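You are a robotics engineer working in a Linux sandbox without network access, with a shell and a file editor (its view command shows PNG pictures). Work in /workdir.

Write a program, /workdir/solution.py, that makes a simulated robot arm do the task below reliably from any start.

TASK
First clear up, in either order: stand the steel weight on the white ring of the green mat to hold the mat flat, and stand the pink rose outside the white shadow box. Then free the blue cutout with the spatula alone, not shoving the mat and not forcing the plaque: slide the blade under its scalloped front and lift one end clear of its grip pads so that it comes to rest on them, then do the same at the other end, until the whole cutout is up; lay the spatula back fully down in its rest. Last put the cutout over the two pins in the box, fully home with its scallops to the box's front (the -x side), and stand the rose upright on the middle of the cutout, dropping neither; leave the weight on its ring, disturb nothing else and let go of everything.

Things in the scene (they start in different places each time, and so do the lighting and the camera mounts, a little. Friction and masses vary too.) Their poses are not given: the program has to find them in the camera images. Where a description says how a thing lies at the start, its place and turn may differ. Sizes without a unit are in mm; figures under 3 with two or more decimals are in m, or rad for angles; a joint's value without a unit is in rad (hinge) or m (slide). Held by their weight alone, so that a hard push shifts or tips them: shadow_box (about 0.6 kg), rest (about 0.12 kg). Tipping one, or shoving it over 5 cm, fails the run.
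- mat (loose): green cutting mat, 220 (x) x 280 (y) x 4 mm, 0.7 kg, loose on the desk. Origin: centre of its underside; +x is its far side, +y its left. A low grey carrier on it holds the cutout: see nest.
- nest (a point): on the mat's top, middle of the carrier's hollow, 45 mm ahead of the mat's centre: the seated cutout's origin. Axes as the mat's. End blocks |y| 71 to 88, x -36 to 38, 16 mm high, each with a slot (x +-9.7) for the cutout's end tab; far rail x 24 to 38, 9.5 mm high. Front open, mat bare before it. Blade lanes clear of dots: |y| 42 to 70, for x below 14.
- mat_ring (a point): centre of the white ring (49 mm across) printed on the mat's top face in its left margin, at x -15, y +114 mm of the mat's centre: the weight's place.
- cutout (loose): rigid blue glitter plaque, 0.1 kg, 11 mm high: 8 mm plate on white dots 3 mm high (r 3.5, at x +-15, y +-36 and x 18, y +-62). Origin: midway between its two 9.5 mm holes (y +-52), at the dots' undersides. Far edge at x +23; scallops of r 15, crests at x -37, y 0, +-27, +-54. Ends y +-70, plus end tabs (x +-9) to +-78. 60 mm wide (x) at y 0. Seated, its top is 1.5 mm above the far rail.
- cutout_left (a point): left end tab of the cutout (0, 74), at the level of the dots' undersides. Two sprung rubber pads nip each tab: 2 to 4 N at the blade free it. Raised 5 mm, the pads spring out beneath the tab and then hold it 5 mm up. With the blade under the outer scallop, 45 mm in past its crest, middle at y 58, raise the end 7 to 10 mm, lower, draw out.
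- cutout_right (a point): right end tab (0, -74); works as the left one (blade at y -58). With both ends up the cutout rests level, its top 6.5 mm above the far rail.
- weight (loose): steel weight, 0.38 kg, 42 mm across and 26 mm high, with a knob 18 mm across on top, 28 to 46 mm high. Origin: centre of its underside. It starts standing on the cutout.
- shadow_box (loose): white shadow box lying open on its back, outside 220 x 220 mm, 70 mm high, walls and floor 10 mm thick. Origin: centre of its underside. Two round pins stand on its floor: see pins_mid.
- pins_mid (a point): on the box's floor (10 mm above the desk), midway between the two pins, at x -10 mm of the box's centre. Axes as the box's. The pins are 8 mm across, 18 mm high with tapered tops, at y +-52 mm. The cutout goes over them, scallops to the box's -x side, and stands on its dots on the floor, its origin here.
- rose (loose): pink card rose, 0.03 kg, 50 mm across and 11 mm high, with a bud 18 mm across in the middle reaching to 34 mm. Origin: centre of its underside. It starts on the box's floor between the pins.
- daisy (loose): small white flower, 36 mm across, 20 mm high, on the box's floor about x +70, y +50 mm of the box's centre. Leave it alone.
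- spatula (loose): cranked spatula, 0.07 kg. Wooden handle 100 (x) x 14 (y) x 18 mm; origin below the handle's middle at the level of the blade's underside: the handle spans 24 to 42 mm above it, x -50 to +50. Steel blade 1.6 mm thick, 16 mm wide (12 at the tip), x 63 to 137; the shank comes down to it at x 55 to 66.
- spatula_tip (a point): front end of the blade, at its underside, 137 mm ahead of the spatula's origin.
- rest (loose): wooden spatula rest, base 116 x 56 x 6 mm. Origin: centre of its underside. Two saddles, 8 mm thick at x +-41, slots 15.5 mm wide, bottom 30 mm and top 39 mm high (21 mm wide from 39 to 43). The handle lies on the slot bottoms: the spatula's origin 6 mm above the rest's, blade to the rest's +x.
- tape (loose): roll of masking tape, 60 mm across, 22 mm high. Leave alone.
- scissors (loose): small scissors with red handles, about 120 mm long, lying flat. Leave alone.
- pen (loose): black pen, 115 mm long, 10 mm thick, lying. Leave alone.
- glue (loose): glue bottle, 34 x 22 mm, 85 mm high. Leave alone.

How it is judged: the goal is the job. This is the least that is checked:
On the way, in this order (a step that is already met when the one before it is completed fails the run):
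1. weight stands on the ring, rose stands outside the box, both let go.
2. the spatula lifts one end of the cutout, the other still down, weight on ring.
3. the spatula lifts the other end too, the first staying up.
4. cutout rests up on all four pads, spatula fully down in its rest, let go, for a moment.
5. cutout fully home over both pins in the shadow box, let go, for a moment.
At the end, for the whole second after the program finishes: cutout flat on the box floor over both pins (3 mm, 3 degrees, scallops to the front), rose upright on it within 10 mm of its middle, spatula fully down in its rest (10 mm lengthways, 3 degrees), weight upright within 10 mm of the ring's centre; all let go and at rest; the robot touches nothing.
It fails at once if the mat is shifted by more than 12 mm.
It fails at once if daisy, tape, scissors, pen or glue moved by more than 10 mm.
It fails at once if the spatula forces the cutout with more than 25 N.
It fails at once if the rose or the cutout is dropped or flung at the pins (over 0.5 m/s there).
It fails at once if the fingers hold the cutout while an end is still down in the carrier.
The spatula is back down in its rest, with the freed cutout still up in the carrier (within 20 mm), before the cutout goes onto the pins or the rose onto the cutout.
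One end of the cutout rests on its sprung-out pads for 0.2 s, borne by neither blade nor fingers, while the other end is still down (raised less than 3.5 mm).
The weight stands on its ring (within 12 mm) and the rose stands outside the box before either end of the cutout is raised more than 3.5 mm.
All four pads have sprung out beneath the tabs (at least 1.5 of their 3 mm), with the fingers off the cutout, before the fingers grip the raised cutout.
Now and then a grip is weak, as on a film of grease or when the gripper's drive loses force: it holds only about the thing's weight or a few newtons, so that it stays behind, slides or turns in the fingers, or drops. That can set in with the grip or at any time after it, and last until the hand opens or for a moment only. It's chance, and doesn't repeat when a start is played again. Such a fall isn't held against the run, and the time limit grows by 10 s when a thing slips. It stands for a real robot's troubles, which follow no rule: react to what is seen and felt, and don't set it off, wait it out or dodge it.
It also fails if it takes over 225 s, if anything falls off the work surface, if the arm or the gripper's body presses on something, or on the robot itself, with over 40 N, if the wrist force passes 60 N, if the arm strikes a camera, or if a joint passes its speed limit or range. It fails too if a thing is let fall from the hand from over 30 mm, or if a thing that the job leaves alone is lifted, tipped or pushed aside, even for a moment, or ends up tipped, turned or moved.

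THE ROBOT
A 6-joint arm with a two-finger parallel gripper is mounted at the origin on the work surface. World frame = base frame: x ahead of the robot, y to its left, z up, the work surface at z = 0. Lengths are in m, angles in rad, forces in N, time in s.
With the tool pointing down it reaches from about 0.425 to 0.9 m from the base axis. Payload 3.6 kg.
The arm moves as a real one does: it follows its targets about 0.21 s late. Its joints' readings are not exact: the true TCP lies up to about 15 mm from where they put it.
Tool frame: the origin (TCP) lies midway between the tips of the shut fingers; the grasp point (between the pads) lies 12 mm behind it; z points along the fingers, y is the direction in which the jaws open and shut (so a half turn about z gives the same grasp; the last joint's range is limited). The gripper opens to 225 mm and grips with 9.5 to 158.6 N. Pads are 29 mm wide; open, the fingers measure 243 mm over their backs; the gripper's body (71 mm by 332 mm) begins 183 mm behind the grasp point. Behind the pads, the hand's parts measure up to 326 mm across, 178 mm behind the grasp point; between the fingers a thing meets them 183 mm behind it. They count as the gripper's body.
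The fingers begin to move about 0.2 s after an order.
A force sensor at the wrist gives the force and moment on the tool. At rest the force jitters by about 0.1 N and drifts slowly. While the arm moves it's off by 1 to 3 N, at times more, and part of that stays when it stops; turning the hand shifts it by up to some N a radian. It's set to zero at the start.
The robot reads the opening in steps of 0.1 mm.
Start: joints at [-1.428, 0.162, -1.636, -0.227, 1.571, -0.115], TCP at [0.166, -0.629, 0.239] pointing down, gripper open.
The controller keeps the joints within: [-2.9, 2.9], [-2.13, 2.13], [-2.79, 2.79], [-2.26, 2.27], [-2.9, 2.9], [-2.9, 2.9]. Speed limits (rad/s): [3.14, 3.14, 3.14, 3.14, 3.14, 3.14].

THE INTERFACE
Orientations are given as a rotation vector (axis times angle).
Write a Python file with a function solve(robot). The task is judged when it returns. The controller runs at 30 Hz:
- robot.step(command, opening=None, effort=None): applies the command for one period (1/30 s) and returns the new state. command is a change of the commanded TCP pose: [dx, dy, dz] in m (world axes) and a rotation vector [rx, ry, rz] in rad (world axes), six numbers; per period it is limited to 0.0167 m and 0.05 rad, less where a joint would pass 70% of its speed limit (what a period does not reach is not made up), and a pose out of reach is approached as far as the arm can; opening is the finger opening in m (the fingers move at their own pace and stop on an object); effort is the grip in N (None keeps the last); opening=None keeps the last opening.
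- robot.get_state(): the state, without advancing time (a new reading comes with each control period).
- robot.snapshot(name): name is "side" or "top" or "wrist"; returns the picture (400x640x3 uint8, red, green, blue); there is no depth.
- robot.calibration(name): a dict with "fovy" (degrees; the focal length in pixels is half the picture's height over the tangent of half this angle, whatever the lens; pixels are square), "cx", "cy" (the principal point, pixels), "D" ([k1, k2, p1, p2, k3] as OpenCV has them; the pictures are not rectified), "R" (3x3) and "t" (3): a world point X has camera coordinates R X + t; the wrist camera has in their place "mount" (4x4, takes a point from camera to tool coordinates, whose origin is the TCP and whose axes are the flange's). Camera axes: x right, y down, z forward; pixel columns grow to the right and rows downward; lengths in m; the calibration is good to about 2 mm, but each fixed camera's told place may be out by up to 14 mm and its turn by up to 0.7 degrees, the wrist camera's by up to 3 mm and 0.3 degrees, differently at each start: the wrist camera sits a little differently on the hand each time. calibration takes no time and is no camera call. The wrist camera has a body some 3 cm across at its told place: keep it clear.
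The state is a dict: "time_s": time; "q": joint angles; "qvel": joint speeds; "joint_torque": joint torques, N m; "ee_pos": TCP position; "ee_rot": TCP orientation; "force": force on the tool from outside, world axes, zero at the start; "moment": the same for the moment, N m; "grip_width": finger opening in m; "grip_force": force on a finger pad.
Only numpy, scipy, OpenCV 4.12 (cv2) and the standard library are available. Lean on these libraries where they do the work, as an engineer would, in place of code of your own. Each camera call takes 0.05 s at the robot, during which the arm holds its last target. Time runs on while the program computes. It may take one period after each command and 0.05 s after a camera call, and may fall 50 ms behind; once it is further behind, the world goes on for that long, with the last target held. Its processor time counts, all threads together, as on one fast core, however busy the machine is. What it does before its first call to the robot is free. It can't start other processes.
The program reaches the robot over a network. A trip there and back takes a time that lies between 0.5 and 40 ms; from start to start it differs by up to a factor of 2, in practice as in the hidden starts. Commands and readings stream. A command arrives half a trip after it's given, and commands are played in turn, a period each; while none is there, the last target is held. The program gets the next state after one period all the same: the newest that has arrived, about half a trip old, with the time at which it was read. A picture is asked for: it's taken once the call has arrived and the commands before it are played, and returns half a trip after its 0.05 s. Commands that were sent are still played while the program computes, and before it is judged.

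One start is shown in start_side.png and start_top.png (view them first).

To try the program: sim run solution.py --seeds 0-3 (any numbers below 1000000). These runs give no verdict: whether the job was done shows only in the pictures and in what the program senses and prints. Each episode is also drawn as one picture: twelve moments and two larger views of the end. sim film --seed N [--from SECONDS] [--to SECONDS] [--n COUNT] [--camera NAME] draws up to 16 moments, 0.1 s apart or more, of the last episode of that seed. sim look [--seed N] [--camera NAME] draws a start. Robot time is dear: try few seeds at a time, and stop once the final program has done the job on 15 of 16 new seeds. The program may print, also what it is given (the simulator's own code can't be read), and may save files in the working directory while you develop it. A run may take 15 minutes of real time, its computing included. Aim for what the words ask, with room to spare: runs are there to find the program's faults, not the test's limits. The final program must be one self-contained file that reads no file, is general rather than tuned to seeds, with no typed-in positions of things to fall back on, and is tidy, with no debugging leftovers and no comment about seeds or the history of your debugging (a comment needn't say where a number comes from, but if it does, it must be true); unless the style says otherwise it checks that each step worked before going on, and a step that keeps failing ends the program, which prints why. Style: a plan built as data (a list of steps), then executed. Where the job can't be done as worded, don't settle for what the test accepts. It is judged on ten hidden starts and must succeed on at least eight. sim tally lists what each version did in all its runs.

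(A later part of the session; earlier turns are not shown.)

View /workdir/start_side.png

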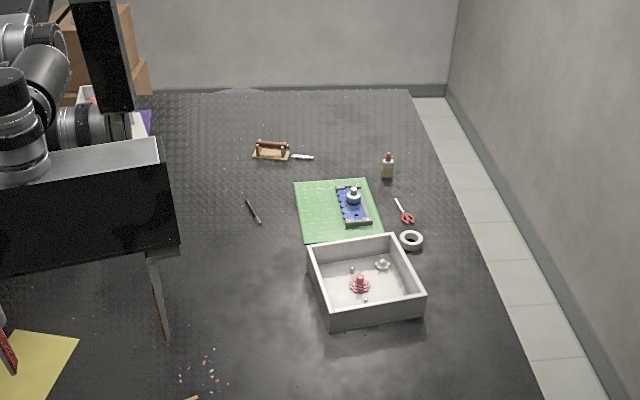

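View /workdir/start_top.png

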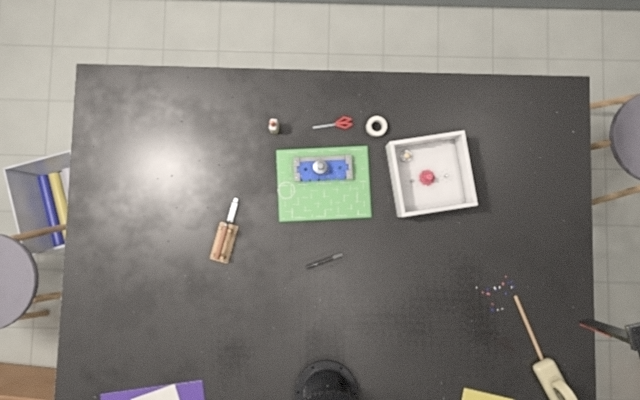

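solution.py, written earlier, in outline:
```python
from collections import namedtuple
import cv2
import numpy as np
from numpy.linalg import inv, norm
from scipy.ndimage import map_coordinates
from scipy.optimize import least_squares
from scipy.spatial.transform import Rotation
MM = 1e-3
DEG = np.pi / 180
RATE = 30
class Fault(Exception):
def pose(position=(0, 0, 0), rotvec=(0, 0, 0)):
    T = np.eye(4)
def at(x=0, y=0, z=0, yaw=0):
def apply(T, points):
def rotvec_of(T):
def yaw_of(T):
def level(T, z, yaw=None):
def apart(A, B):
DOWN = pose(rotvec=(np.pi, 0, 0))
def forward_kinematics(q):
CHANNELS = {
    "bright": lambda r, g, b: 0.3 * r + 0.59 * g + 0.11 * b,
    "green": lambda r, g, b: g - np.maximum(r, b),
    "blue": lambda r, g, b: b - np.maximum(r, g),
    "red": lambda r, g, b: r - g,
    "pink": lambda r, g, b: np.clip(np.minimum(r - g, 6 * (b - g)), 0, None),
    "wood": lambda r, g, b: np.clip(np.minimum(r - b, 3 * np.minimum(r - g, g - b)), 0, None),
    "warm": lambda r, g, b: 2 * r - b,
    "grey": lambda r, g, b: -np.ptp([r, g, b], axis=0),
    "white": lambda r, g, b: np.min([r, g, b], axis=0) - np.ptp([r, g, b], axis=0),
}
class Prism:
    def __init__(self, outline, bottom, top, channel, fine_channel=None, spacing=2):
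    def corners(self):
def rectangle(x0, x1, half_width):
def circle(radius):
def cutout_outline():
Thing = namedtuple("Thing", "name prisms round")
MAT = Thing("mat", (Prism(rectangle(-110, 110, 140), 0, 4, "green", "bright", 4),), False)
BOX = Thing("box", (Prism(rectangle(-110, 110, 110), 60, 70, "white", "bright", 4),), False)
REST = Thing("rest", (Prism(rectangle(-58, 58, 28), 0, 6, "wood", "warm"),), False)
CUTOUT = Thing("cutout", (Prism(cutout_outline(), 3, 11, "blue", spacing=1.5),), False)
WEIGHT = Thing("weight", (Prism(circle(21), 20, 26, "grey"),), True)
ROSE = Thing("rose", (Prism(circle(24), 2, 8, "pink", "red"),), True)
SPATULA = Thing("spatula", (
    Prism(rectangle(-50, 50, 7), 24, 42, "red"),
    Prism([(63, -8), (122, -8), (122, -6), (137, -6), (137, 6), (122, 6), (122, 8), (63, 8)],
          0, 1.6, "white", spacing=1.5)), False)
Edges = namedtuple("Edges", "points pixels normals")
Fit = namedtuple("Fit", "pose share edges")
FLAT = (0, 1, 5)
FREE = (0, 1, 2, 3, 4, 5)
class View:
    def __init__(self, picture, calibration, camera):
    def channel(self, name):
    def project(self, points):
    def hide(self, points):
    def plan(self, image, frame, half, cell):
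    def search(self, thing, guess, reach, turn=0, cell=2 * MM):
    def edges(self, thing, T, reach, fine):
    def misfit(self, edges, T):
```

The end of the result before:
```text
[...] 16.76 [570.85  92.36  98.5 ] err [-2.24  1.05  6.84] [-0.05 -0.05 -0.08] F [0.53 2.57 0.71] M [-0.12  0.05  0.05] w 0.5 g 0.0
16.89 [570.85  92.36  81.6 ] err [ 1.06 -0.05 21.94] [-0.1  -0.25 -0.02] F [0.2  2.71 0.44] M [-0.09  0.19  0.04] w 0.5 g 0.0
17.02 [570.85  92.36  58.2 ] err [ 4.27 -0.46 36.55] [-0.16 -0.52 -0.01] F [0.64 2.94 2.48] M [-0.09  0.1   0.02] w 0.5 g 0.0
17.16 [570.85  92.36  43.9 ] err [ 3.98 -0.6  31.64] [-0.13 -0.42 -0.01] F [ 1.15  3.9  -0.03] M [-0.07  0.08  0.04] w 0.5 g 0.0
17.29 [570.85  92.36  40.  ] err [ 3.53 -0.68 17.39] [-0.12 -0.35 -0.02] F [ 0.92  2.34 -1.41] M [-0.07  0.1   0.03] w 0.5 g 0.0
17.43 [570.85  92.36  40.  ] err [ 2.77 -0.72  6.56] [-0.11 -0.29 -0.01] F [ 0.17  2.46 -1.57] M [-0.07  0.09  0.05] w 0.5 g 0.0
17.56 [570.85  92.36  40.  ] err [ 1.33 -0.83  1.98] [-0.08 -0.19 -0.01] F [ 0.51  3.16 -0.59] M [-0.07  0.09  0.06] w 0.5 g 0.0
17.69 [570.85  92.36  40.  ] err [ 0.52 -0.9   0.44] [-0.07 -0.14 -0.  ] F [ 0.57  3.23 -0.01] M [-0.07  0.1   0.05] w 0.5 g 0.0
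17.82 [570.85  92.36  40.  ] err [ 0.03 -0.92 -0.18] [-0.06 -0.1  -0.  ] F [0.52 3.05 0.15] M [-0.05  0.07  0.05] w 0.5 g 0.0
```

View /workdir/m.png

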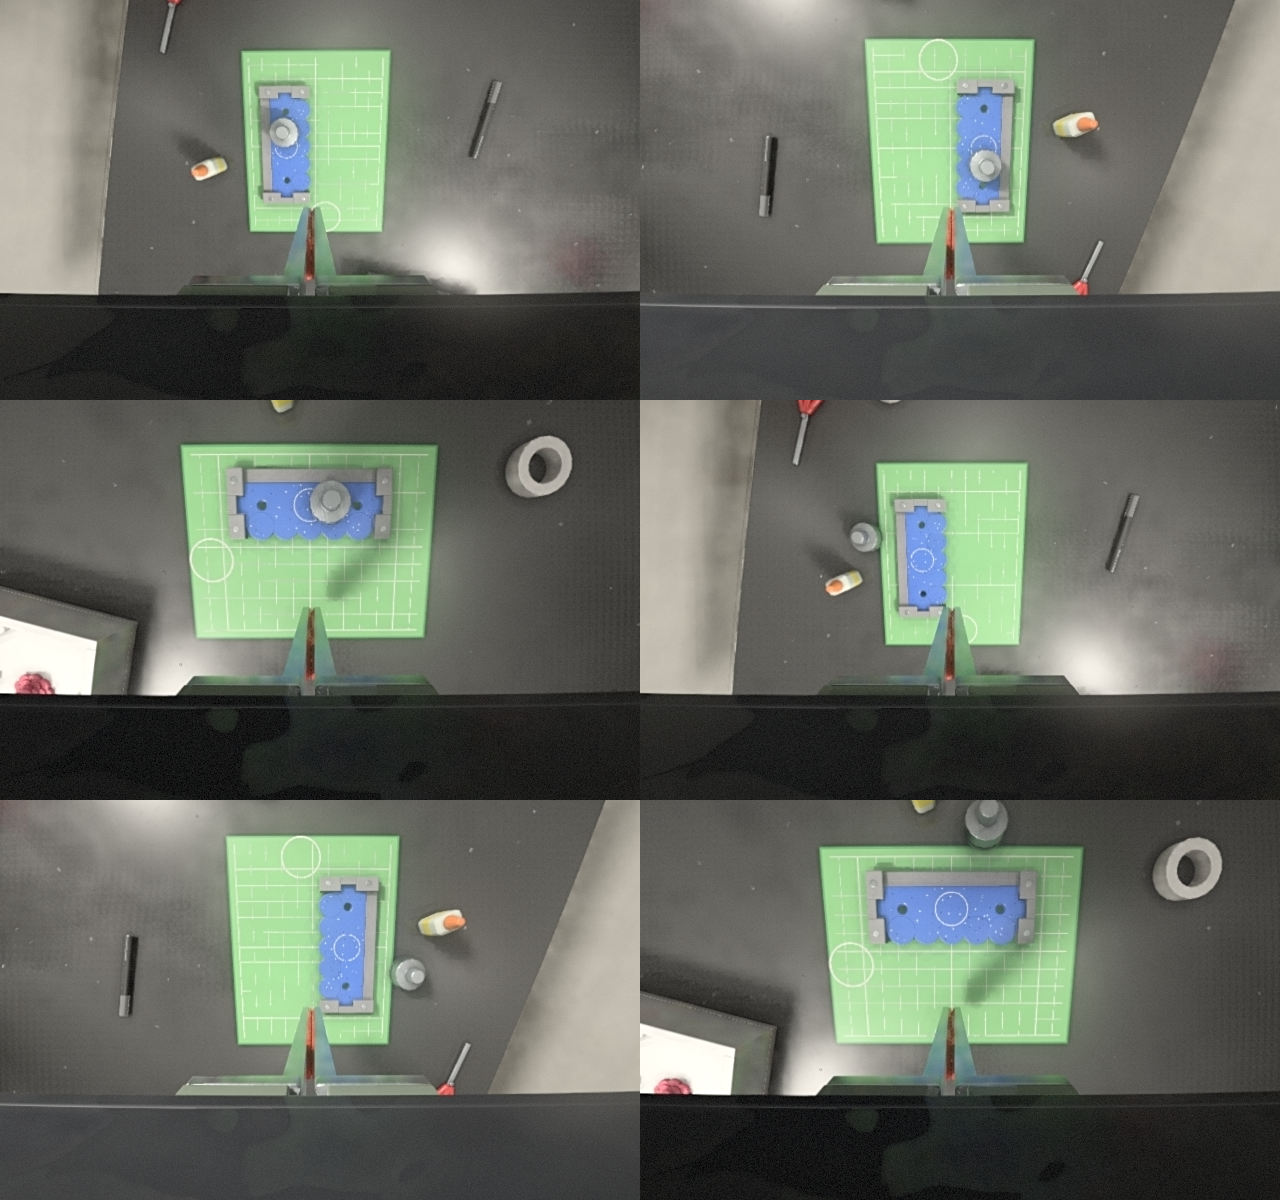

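```bash
cd /workdir; cat > j2.py <<'E'
from solution import *
import pickle,glob
from scipy.signal import lfilter
np.set_printoptions(precision=3,suppress=True,linewidth=200)
def ik(T):
    w=apply(T,(0,0,-.38778));r=np.sqrt(w[0]**2+w[1]**2-.07479**2)
    q1=np.arctan2(w[1],w[0])-np.arctan2(.07479,r)
    c,q5,q6=Rotation.from_matrix((at(yaw=-q1)@T@at(yaw=np.pi)@pose(rotvec=(0,-np.pi/2,0)))[:3,:3]).as_euler('YZX')
    x,z=r-.2409*np.sin(c),w[2]-.2799-.2409*np.cos(c)
    e=np.arccos((x*x+z*z-.4294**2-.34454**2)/(2*.4294*.34454))
    q2=np.arctan2(x,z)-np.arctan2(.34454*np.sin(e),.4294+.34454*np.cos(e))
    return np.array([q1,q2,-e,c-q2-e,q5+np.pi/2,q6])
img=np.full((1500,1600,3),255,np.uint8)
for n,f in enumerate(sorted(glob.glob('d/p1_*'))):
    log=pickle.load(open(f,'rb'))[2]
    t=np.array([l[2]['time_s'] for l in log]);q=np.array([l[2]['q'] for l in log]);v=np.array([l[2]['qvel'] for l in log]);tau=np.array([l[2]['joint_torque'] for l in log])
    assert np.allclose(ik(forward_kinematics(q[300])),q[300])
    qc=np.array([ik(pose(l[0],l[1])) for l in log]);tt=np.arange(0,t[-1],.002)
    a=q[:,1];b=a-q[:,2]
    for j in range(6):
        def filt(p):
            u=np.interp(tt-p[0],t,qc[:,j])-qc[0,j]
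            for T in p[1:]: k=np.exp(-.002/abs(T));u=lfilter([1-k],[1,-k],u)
            return np.interp(t,tt,u)+qc[0,j],np.interp(t,tt,np.gradient(u,.002))
        m=abs(v[:,j])>(.004 if j!=4 else .001)
        def r(p,full=False):
            qf,vf=filt(p);e=(qf-q[:,j])*1000;s=np.sign(v[:,j])
            A=np.c_[s,0*s+1];x=np.linalg.lstsq(A[m],e[m])[0]
            return (x,e) if full else (A@x-e)[m]
        o=least_squares(r,[.08,.09,.02],loss='soft_l1',f_scale=.3);x,e=r(o.x,1)
        A=np.c_[e,np.sin(a),np.sin(b),0*a+1];m2=abs(v[:,j])<.02;y=np.linalg.lstsq(A[m2],tau[m2,j])[0]
        print(j,o.x,x,np.median(abs(o.fun)),'tau fit',y,(A@y-tau[:,j])[m2].std())
        if n==0:
            for val,col in((e*15,(0,0,255)),((tau[:,j]-A[:,1:]@y[1:])*2,(255,0,0)),(np.clip(v[:,j]*1000,-20,20),(0,160,0))):
                cv2.polylines(img,[np.c_[t*28,125+250*j-val].astype(np.int32)],False,col)
cv2.imwrite('m.png',img)
E
python3 j2.py
```

View /workdir/m.png

```text
0 [0.074 0.078 0.078] [ 1.775 -0.654] 0.742867868013448 tau fit [  2.199  11.126 -17.401  14.332] 10.256159380665684
1 [0.126 0.136 0.   ] [0.764 0.841] 1.913667107472787 tau fit [  4.917  14.129 -43.288 -10.686] 16.43302472476304
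2 [ 0.123  0.124 -0.   ] [1.005 1.572] 1.355413961371196 tau fit [  0.709  33.323 133.143 -78.226] 10.617890721854382
3 [ 0.116  0.127 -0.   ] [0.204 0.936] 1.314971580726422 tau fit [ -0.813  12.131  28.733 -38.761] 4.758007599533621
4 [8.776 0.    0.   ] [-0.064  0.058] 0.2856366729981448 tau fit [-0.418 -3.678 -3.197  3.459] 1.0366900862752815
5 [0.099 0.112 0.025] [0.773 0.131] 0.9644533998480069 tau fit [-0.152  5.304 -0.624  0.265] 1.2458924644296716
0 [0.086 0.075 0.075] [ 2.549 -0.765] 0.9726007320097171 tau fit [  2.413  24.135  52.573 -47.251] 9.332625589845641
1 [0.13  0.128 0.007] [1.225 0.251] 3.1071079754855813 tau fit [  5.247  47.556 -20.96  -43.747] 16.882943202156355
2 [0.133 0.121 0.001] [1.007 1.488] 1.6982586028600801 tau fit [  1.723  32.114 129.648 -80.927] 11.60053025496968
3 [0.125 0.129 0.   ] [0.092 0.769] 1.1550795760347676 tau fit [ -0.774  18.523  30.203 -43.683] 4.578613624142265
4 [3.991 0.    0.   ] [0.042 0.013] 0.5162079326473629 tau fit [-0.865 -4.448  0.15   1.352] 1.1391679767311331
5 [0.086 0.078 0.078] [0.882 0.054] 0.9698660721450835 tau fit [-0.039  3.232  6.516 -6.184] 1.6902449736475023
```

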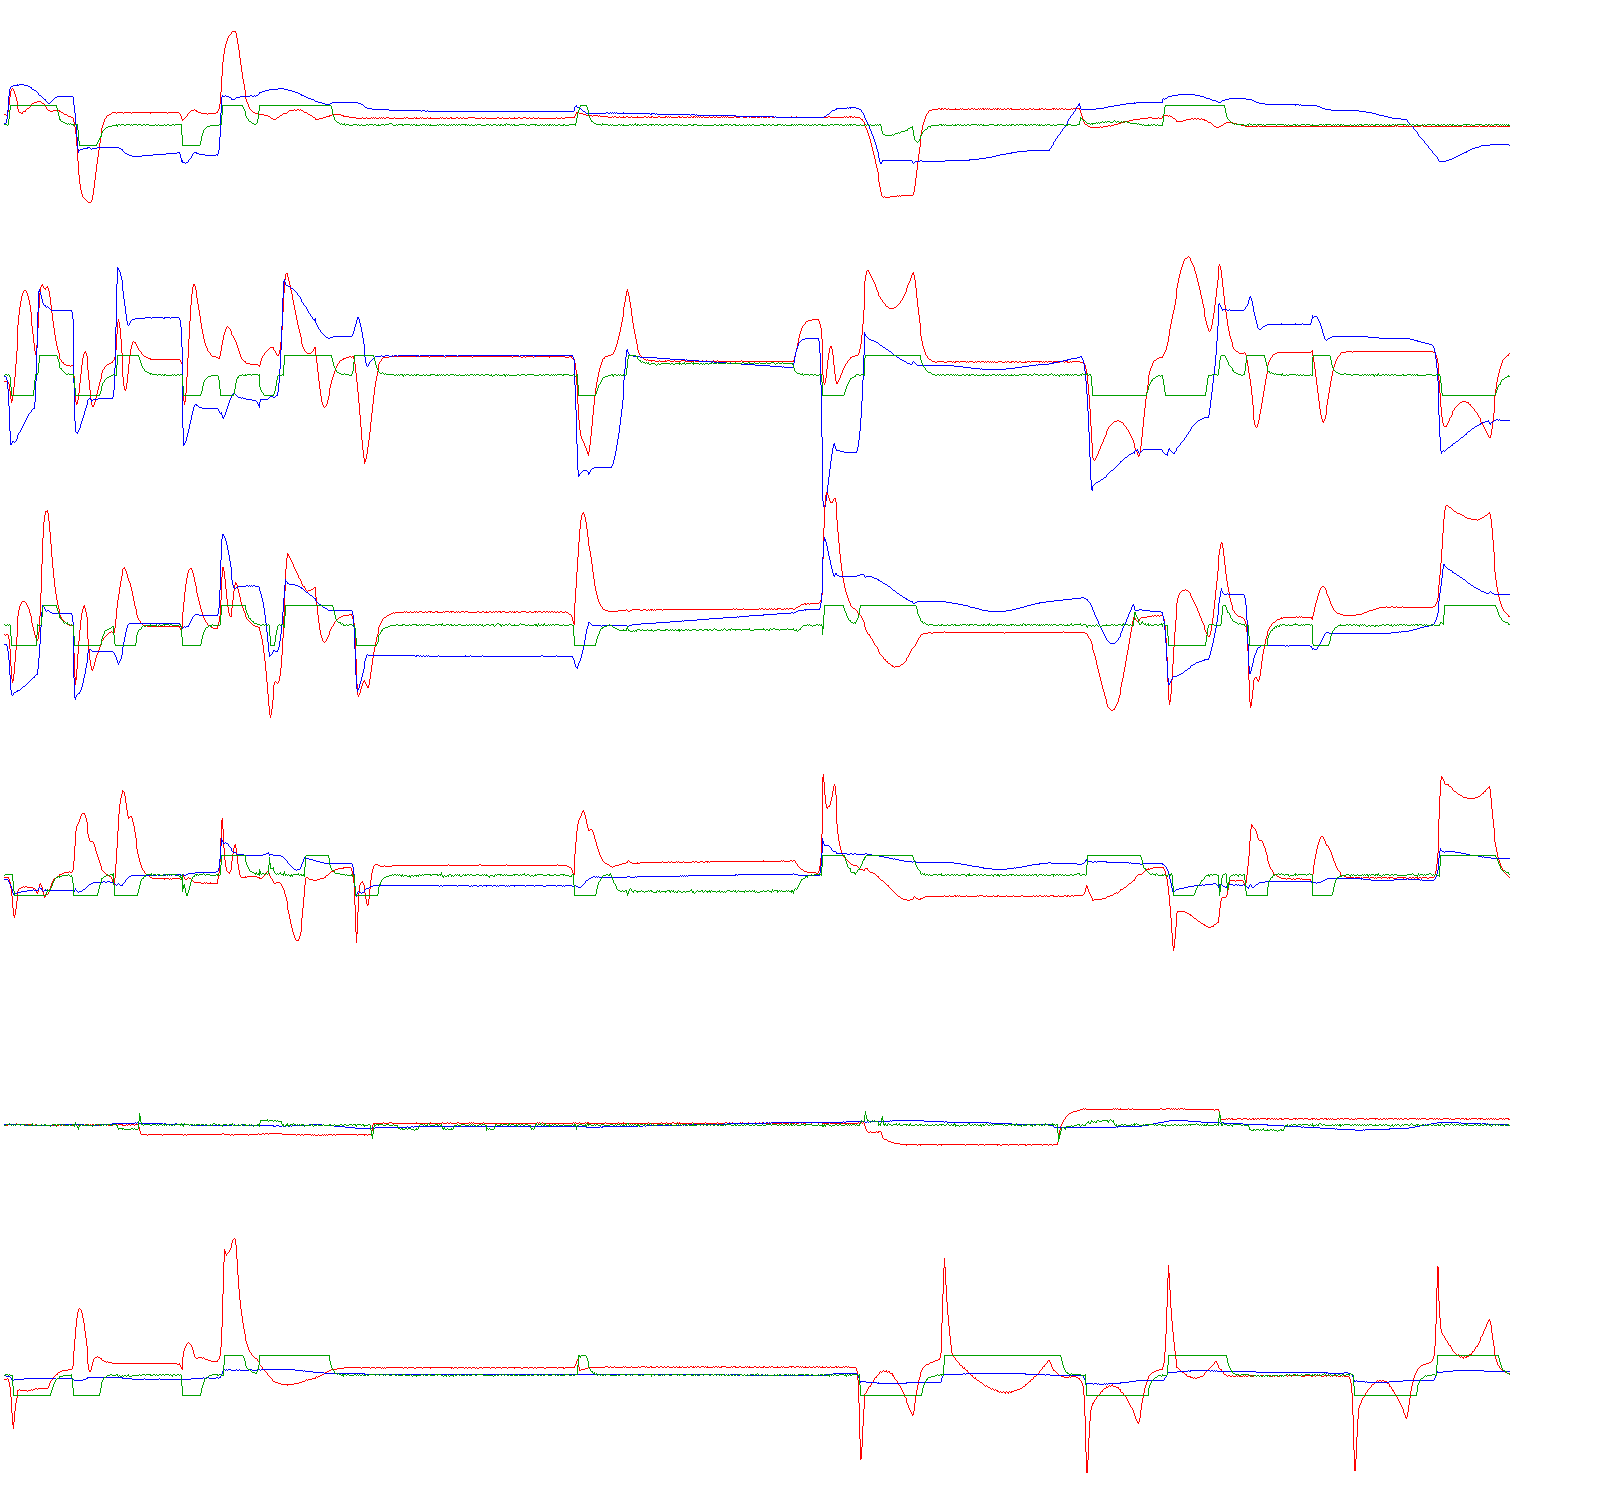

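```bash
cd /workdir; cat > j3.py <<'E'
exec(open('j2.py').read().split('img=')[0])
runs=[[l[2] for l in pickle.load(open(f,'rb'))[2]] for f in sorted(glob.glob('d/p1_*'))]+[[l[2] for l in pickle.load(open(f,'rb'))['log']] for f in sorted(glob.glob('d/r_*'))]
img=np.full((1500,1600,3),255,np.uint8)
for n,S in enumerate(runs):
    t,q,v,tau,F=(np.array([s[k] for s in S]) for k in('time_s','q','qvel','joint_torque','force'))
    acc=np.gradient(v,axis=0)*30;a=q[:,1];b=a-q[:,2]
    for j in range(6):
        o=[]
        for d in(1,-1):
            m=(d*v[:,j]>.006)&(abs(v).max(1)<.6)&(abs(acc).max(1)<.5)&(norm(F,axis=1)<6)
            if m.sum()<4: continue
            A=np.c_[0*a+1,v[:,j]]
            if j in(1,2):A=np.c_[A,np.sin(b)]
            if j==1:A=np.c_[A,np.sin(a)]
            x=np.linalg.lstsq(A[m],tau[m,j])[0];o+=[x,m.sum(),round((A@x-tau[:,j])[m].std(),2)]
        print(n,j,*o)
for n,f in enumerate(sorted(glob.glob('d/p1_*'))):
    log=pickle.load(open(f,'rb'))[2];S=runs[n]
    t,q,v,tau,F=(np.array([s[k] for s in S]) for k in('time_s','q','qvel','joint_torque','force'))
    qc=np.array([ik(pose(l[0],l[1])) for l in log]);dt=np.diff(t);ok=dt>.02;tm=t[1:]-dt/2;mid=lambda x:(x[1:]+x[:-1])/2
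    for j in range(6):
        best=[]
        for d in np.arange(0,.16,.005):
            e=(np.interp(t-d,t,qc[:,j])-q[:,j])*1000
            A=np.c_[mid(e),np.diff(q[:,j])/dt*1000,np.diff(e)/dt,np.diff(v[:,j])/dt*1000,0*dt+1];y=np.diff(tau[:,j])/dt
            m=ok&(dt<.04)&(abs(mid(v[:,j]))<.05);x=np.linalg.lstsq(A[m],y[m])[0];best.append(((A@x-y)[m].std(),y[m].std(),d,x))
        B=min(best,key=lambda b:b[0]);print(j,np.array(B[:3]),B[3])
        e=mid((np.interp(t-B[2],t,qc[:,j])-q[:,j])*1000);m=ok&(abs(mid(v[:,j]))<.001)
        for x,y in zip(e[m],(np.diff(tau[:,j])/dt)[m]/[10,34,16,6,2,2][j]):cv2.circle(img,(int(400+800*n+x*40),int(125+250*j-np.clip(y*20,-120,120))),1,(0,0,0))
cv2.imwrite('m.png',img)
E
python3 j3.py
```

View /workdir/m.png

```text
0 0 [12.757  4.774] 77 0.88 [-12.714   5.324] 22 0.24
0 1 [ 15.831   8.765 -31.162 -62.891] 269 0.45 [-34.918   7.204 -35.273 -70.133] 63 0.83
0 2 [25.442  7.307 33.58 ] 83 0.32 [-3.148  7.745 29.382] 67 0.27
0 3 [-4.73   4.498] 42 0.06 [-18.046   3.063] 245 0.07
0 4 [  0.001 123.117] 4 0.65
0 5 [1.822 0.824] 80 0.05 [-1.815  1.031] 42 0.04
1 0 [12.741  5.712] 85 1.13 [-12.899  -5.228] 29 0.07
1 1 [ 15.572  12.432 -30.908 -62.344] 246 0.43 [-33.995   8.956 -35.275 -72.717] 86 0.72
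1 2 [25.209  9.261 33.721] 61 0.23 [-2.189  7.367 27.988] 102 0.28
1 3 [-4.703  2.999] 37 0.1 [-18.042   2.967] 274 0.07
1 4 [  0.681 195.239] 6 0.37
1 5 [1.832 0.844] 90 0.05 [-1.849 -0.336] 46 0.04
2 0 [12.517  6.234] 59 0.48 [-12.863  -3.606] 28 0.44
2 1 [ 14.475  10.253 -29.541 -62.316] 155 0.72 [-37.232   5.936 -32.087 -71.152] 88 0.96
2 2 [26.057  8.506 32.87 ] 98 0.47 [-3.63   6.915 29.785] 121 0.47
2 3 [-4.689  2.976] 71 0.12 [-17.971   3.326] 173 0.18
2 4 [  0.069 112.787] 8 1.09 [-1.717  4.026] 13 0.12
2 5 [1.812 0.885] 84 0.05 [-1.83   0.446] 30 0.05
0 [ 9.551 21.117  0.08 ] [ 3.955 -0.734  2.011 -0.282 -1.721]
1 [22.15  88.839  0.085] [ 15.733  -2.728   2.873  -0.446 -17.654]
2 [13.069 51.674  0.095] [ 6.175 -0.677  1.529 -0.165 -1.606]
3 [ 5.501 17.142  0.09 ] [ 2.783 -0.37   0.514 -0.051  0.397]
4 [1.936 2.005 0.155] [ 0.489  0.282  0.597 -0.006  0.025]
5 [1.918 6.001 0.095] [ 1.752 -0.203  0.079 -0.008 -0.813]
0 [10.492 24.551  0.09 ] [ 4.158 -0.577  2.196 -0.282 -2.566]
1 [24.746 78.568  0.095] [ 12.392  -2.116   3.019  -0.444 -11.569]
2 [13.369 49.385  0.115] [ 3.015  0.04   2.006 -0.183 -0.365]
3 [ 5.862 18.771  0.11 ] [ 3.065 -0.368  0.604 -0.055 -0.01 ]
4 [1.996 2.119 0.155] [ 0.801  0.287  0.693 -0.007 -0.035]
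5 [2.019 5.856 0.12 ] [ 1.253 -0.097  0.154 -0.01  -0.423]
```

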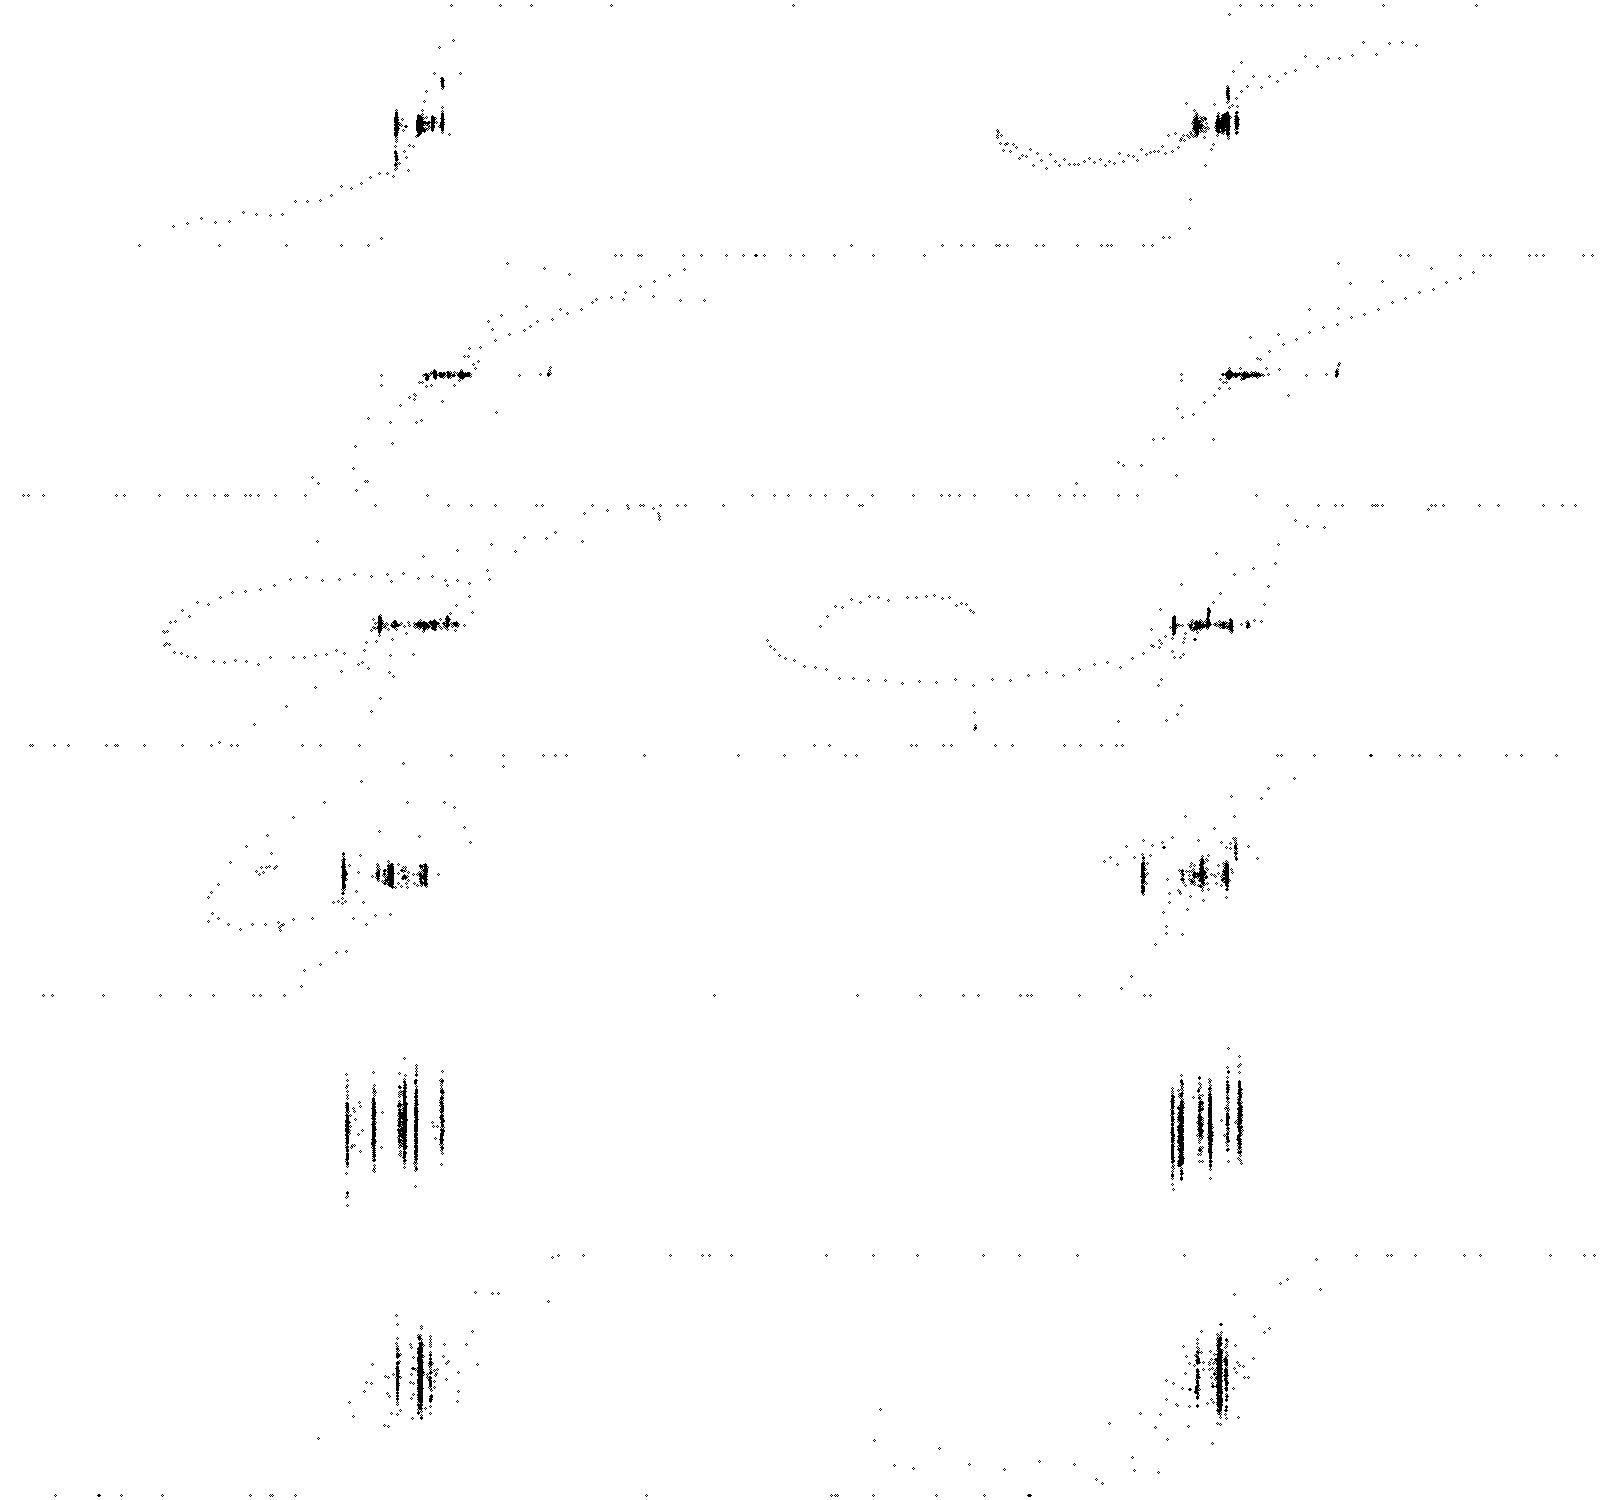

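```bash
cd /workdir; cat > j4.py <<'E'
exec(open('j2.py').read().split('img=')[0])
img=np.full((1750,1900,3),255,np.uint8)
for n,f in enumerate(sorted(glob.glob('d/p1_*'))):
    log=pickle.load(open(f,'rb'))[2];S=[l[2] for l in log]
    t,q,v,tau,F=(np.array([s[k] for s in S]) for k in('time_s','q','qvel','joint_torque','force'))
    qc=np.array([ik(pose(l[0],l[1])) for l in log]);tt=np.arange(0,t[-1],.002);a=q[:,1];b=a-q[:,2]
    g=np.c_[0*a,-9.5-33.1*np.sin(b)-66.7*np.sin(a),11.35+31.3*np.sin(b),0*a-11.37,0*a,0*a]
    mv=np.r_[0,abs(np.diff(qc,axis=0)).max(1)*30]
    for j in range(6):
        def filt(p):
            u=np.interp(tt-p[0],t,qc[:,j])-qc[0,j]
            for T in p[1:]: k=np.exp(-.002/abs(T));u=lfilter([1-k],[1,-k],u)
            return (np.interp(t,tt,u)+qc[0,j]-q[:,j])*1000
        m=(abs(v[:,j])<.0015)&(mv>.03);m=m[1:]&m[:-1];y=np.diff(tau[:,j]-g[:,j])
        o=least_squares(lambda p:(p[0]*np.diff(filt(p[1:]))-y)[m],[3,.08,.1,.03],loss='soft_l1',f_scale=.1,x_scale=[1,.01,.01,.01]);print(j,o.x,m.sum(),np.median(abs(o.fun)))
        e=filt(o.x[1:]);I=(tau[:,j]-g[:,j])/o.x[0]-e
        if n==0:
            cv2.line(img,(0,125+250*j),(1900,125+250*j),(200,200,200))
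            for val,col in((e*12,(0,0,255)),(np.clip(I*12,-120,120),(255,0,0)),(np.clip(np.gradient(qc[:,j])*30*200,-100,100),(0,160,0))):
                cv2.polylines(img,[np.c_[t*35,125+250*j-val].astype(np.int32)],False,col)
    if n==0:cv2.polylines(img,[np.c_[t*35,1700-mv*100].astype(np.int32)],False,(0,0,0))
cv2.imwrite('m.png',img)
E
python3 j4.py
```

View /workdir/m.png

```text
0 [4.271 0.066 0.06  0.001] 373 0.08146320227489504
1 [8.282 0.064 0.118 0.   ] 272 0.13728305936047402
2 [3.732 0.066 0.12  0.   ] 314 0.10004326316238721
3 [1.863 0.056 0.095 0.042] 274 0.06911765654753188
4 [0.074 0.282 0.002 0.003] 545 0.04566252902220214
5 [0.528 0.056 0.084 0.079] 129 0.04415321430061797
0 [4.239 0.058 0.037 0.037] 432 0.08243863299509419
1 [6.509 0.069 0.09  0.001] 267 0.13340453685001202
2 [ 3.559  0.072  0.119 -0.   ] 320 0.09840738318704115
3 [1.532 0.065 0.056 0.054] 265 0.06393664167931146
4 [ 0.342 -0.019  0.007 -0.005] 539 0.040064647507352315
5 [0.435 0.071 0.062 0.062] 146 0.03715054649930333
```

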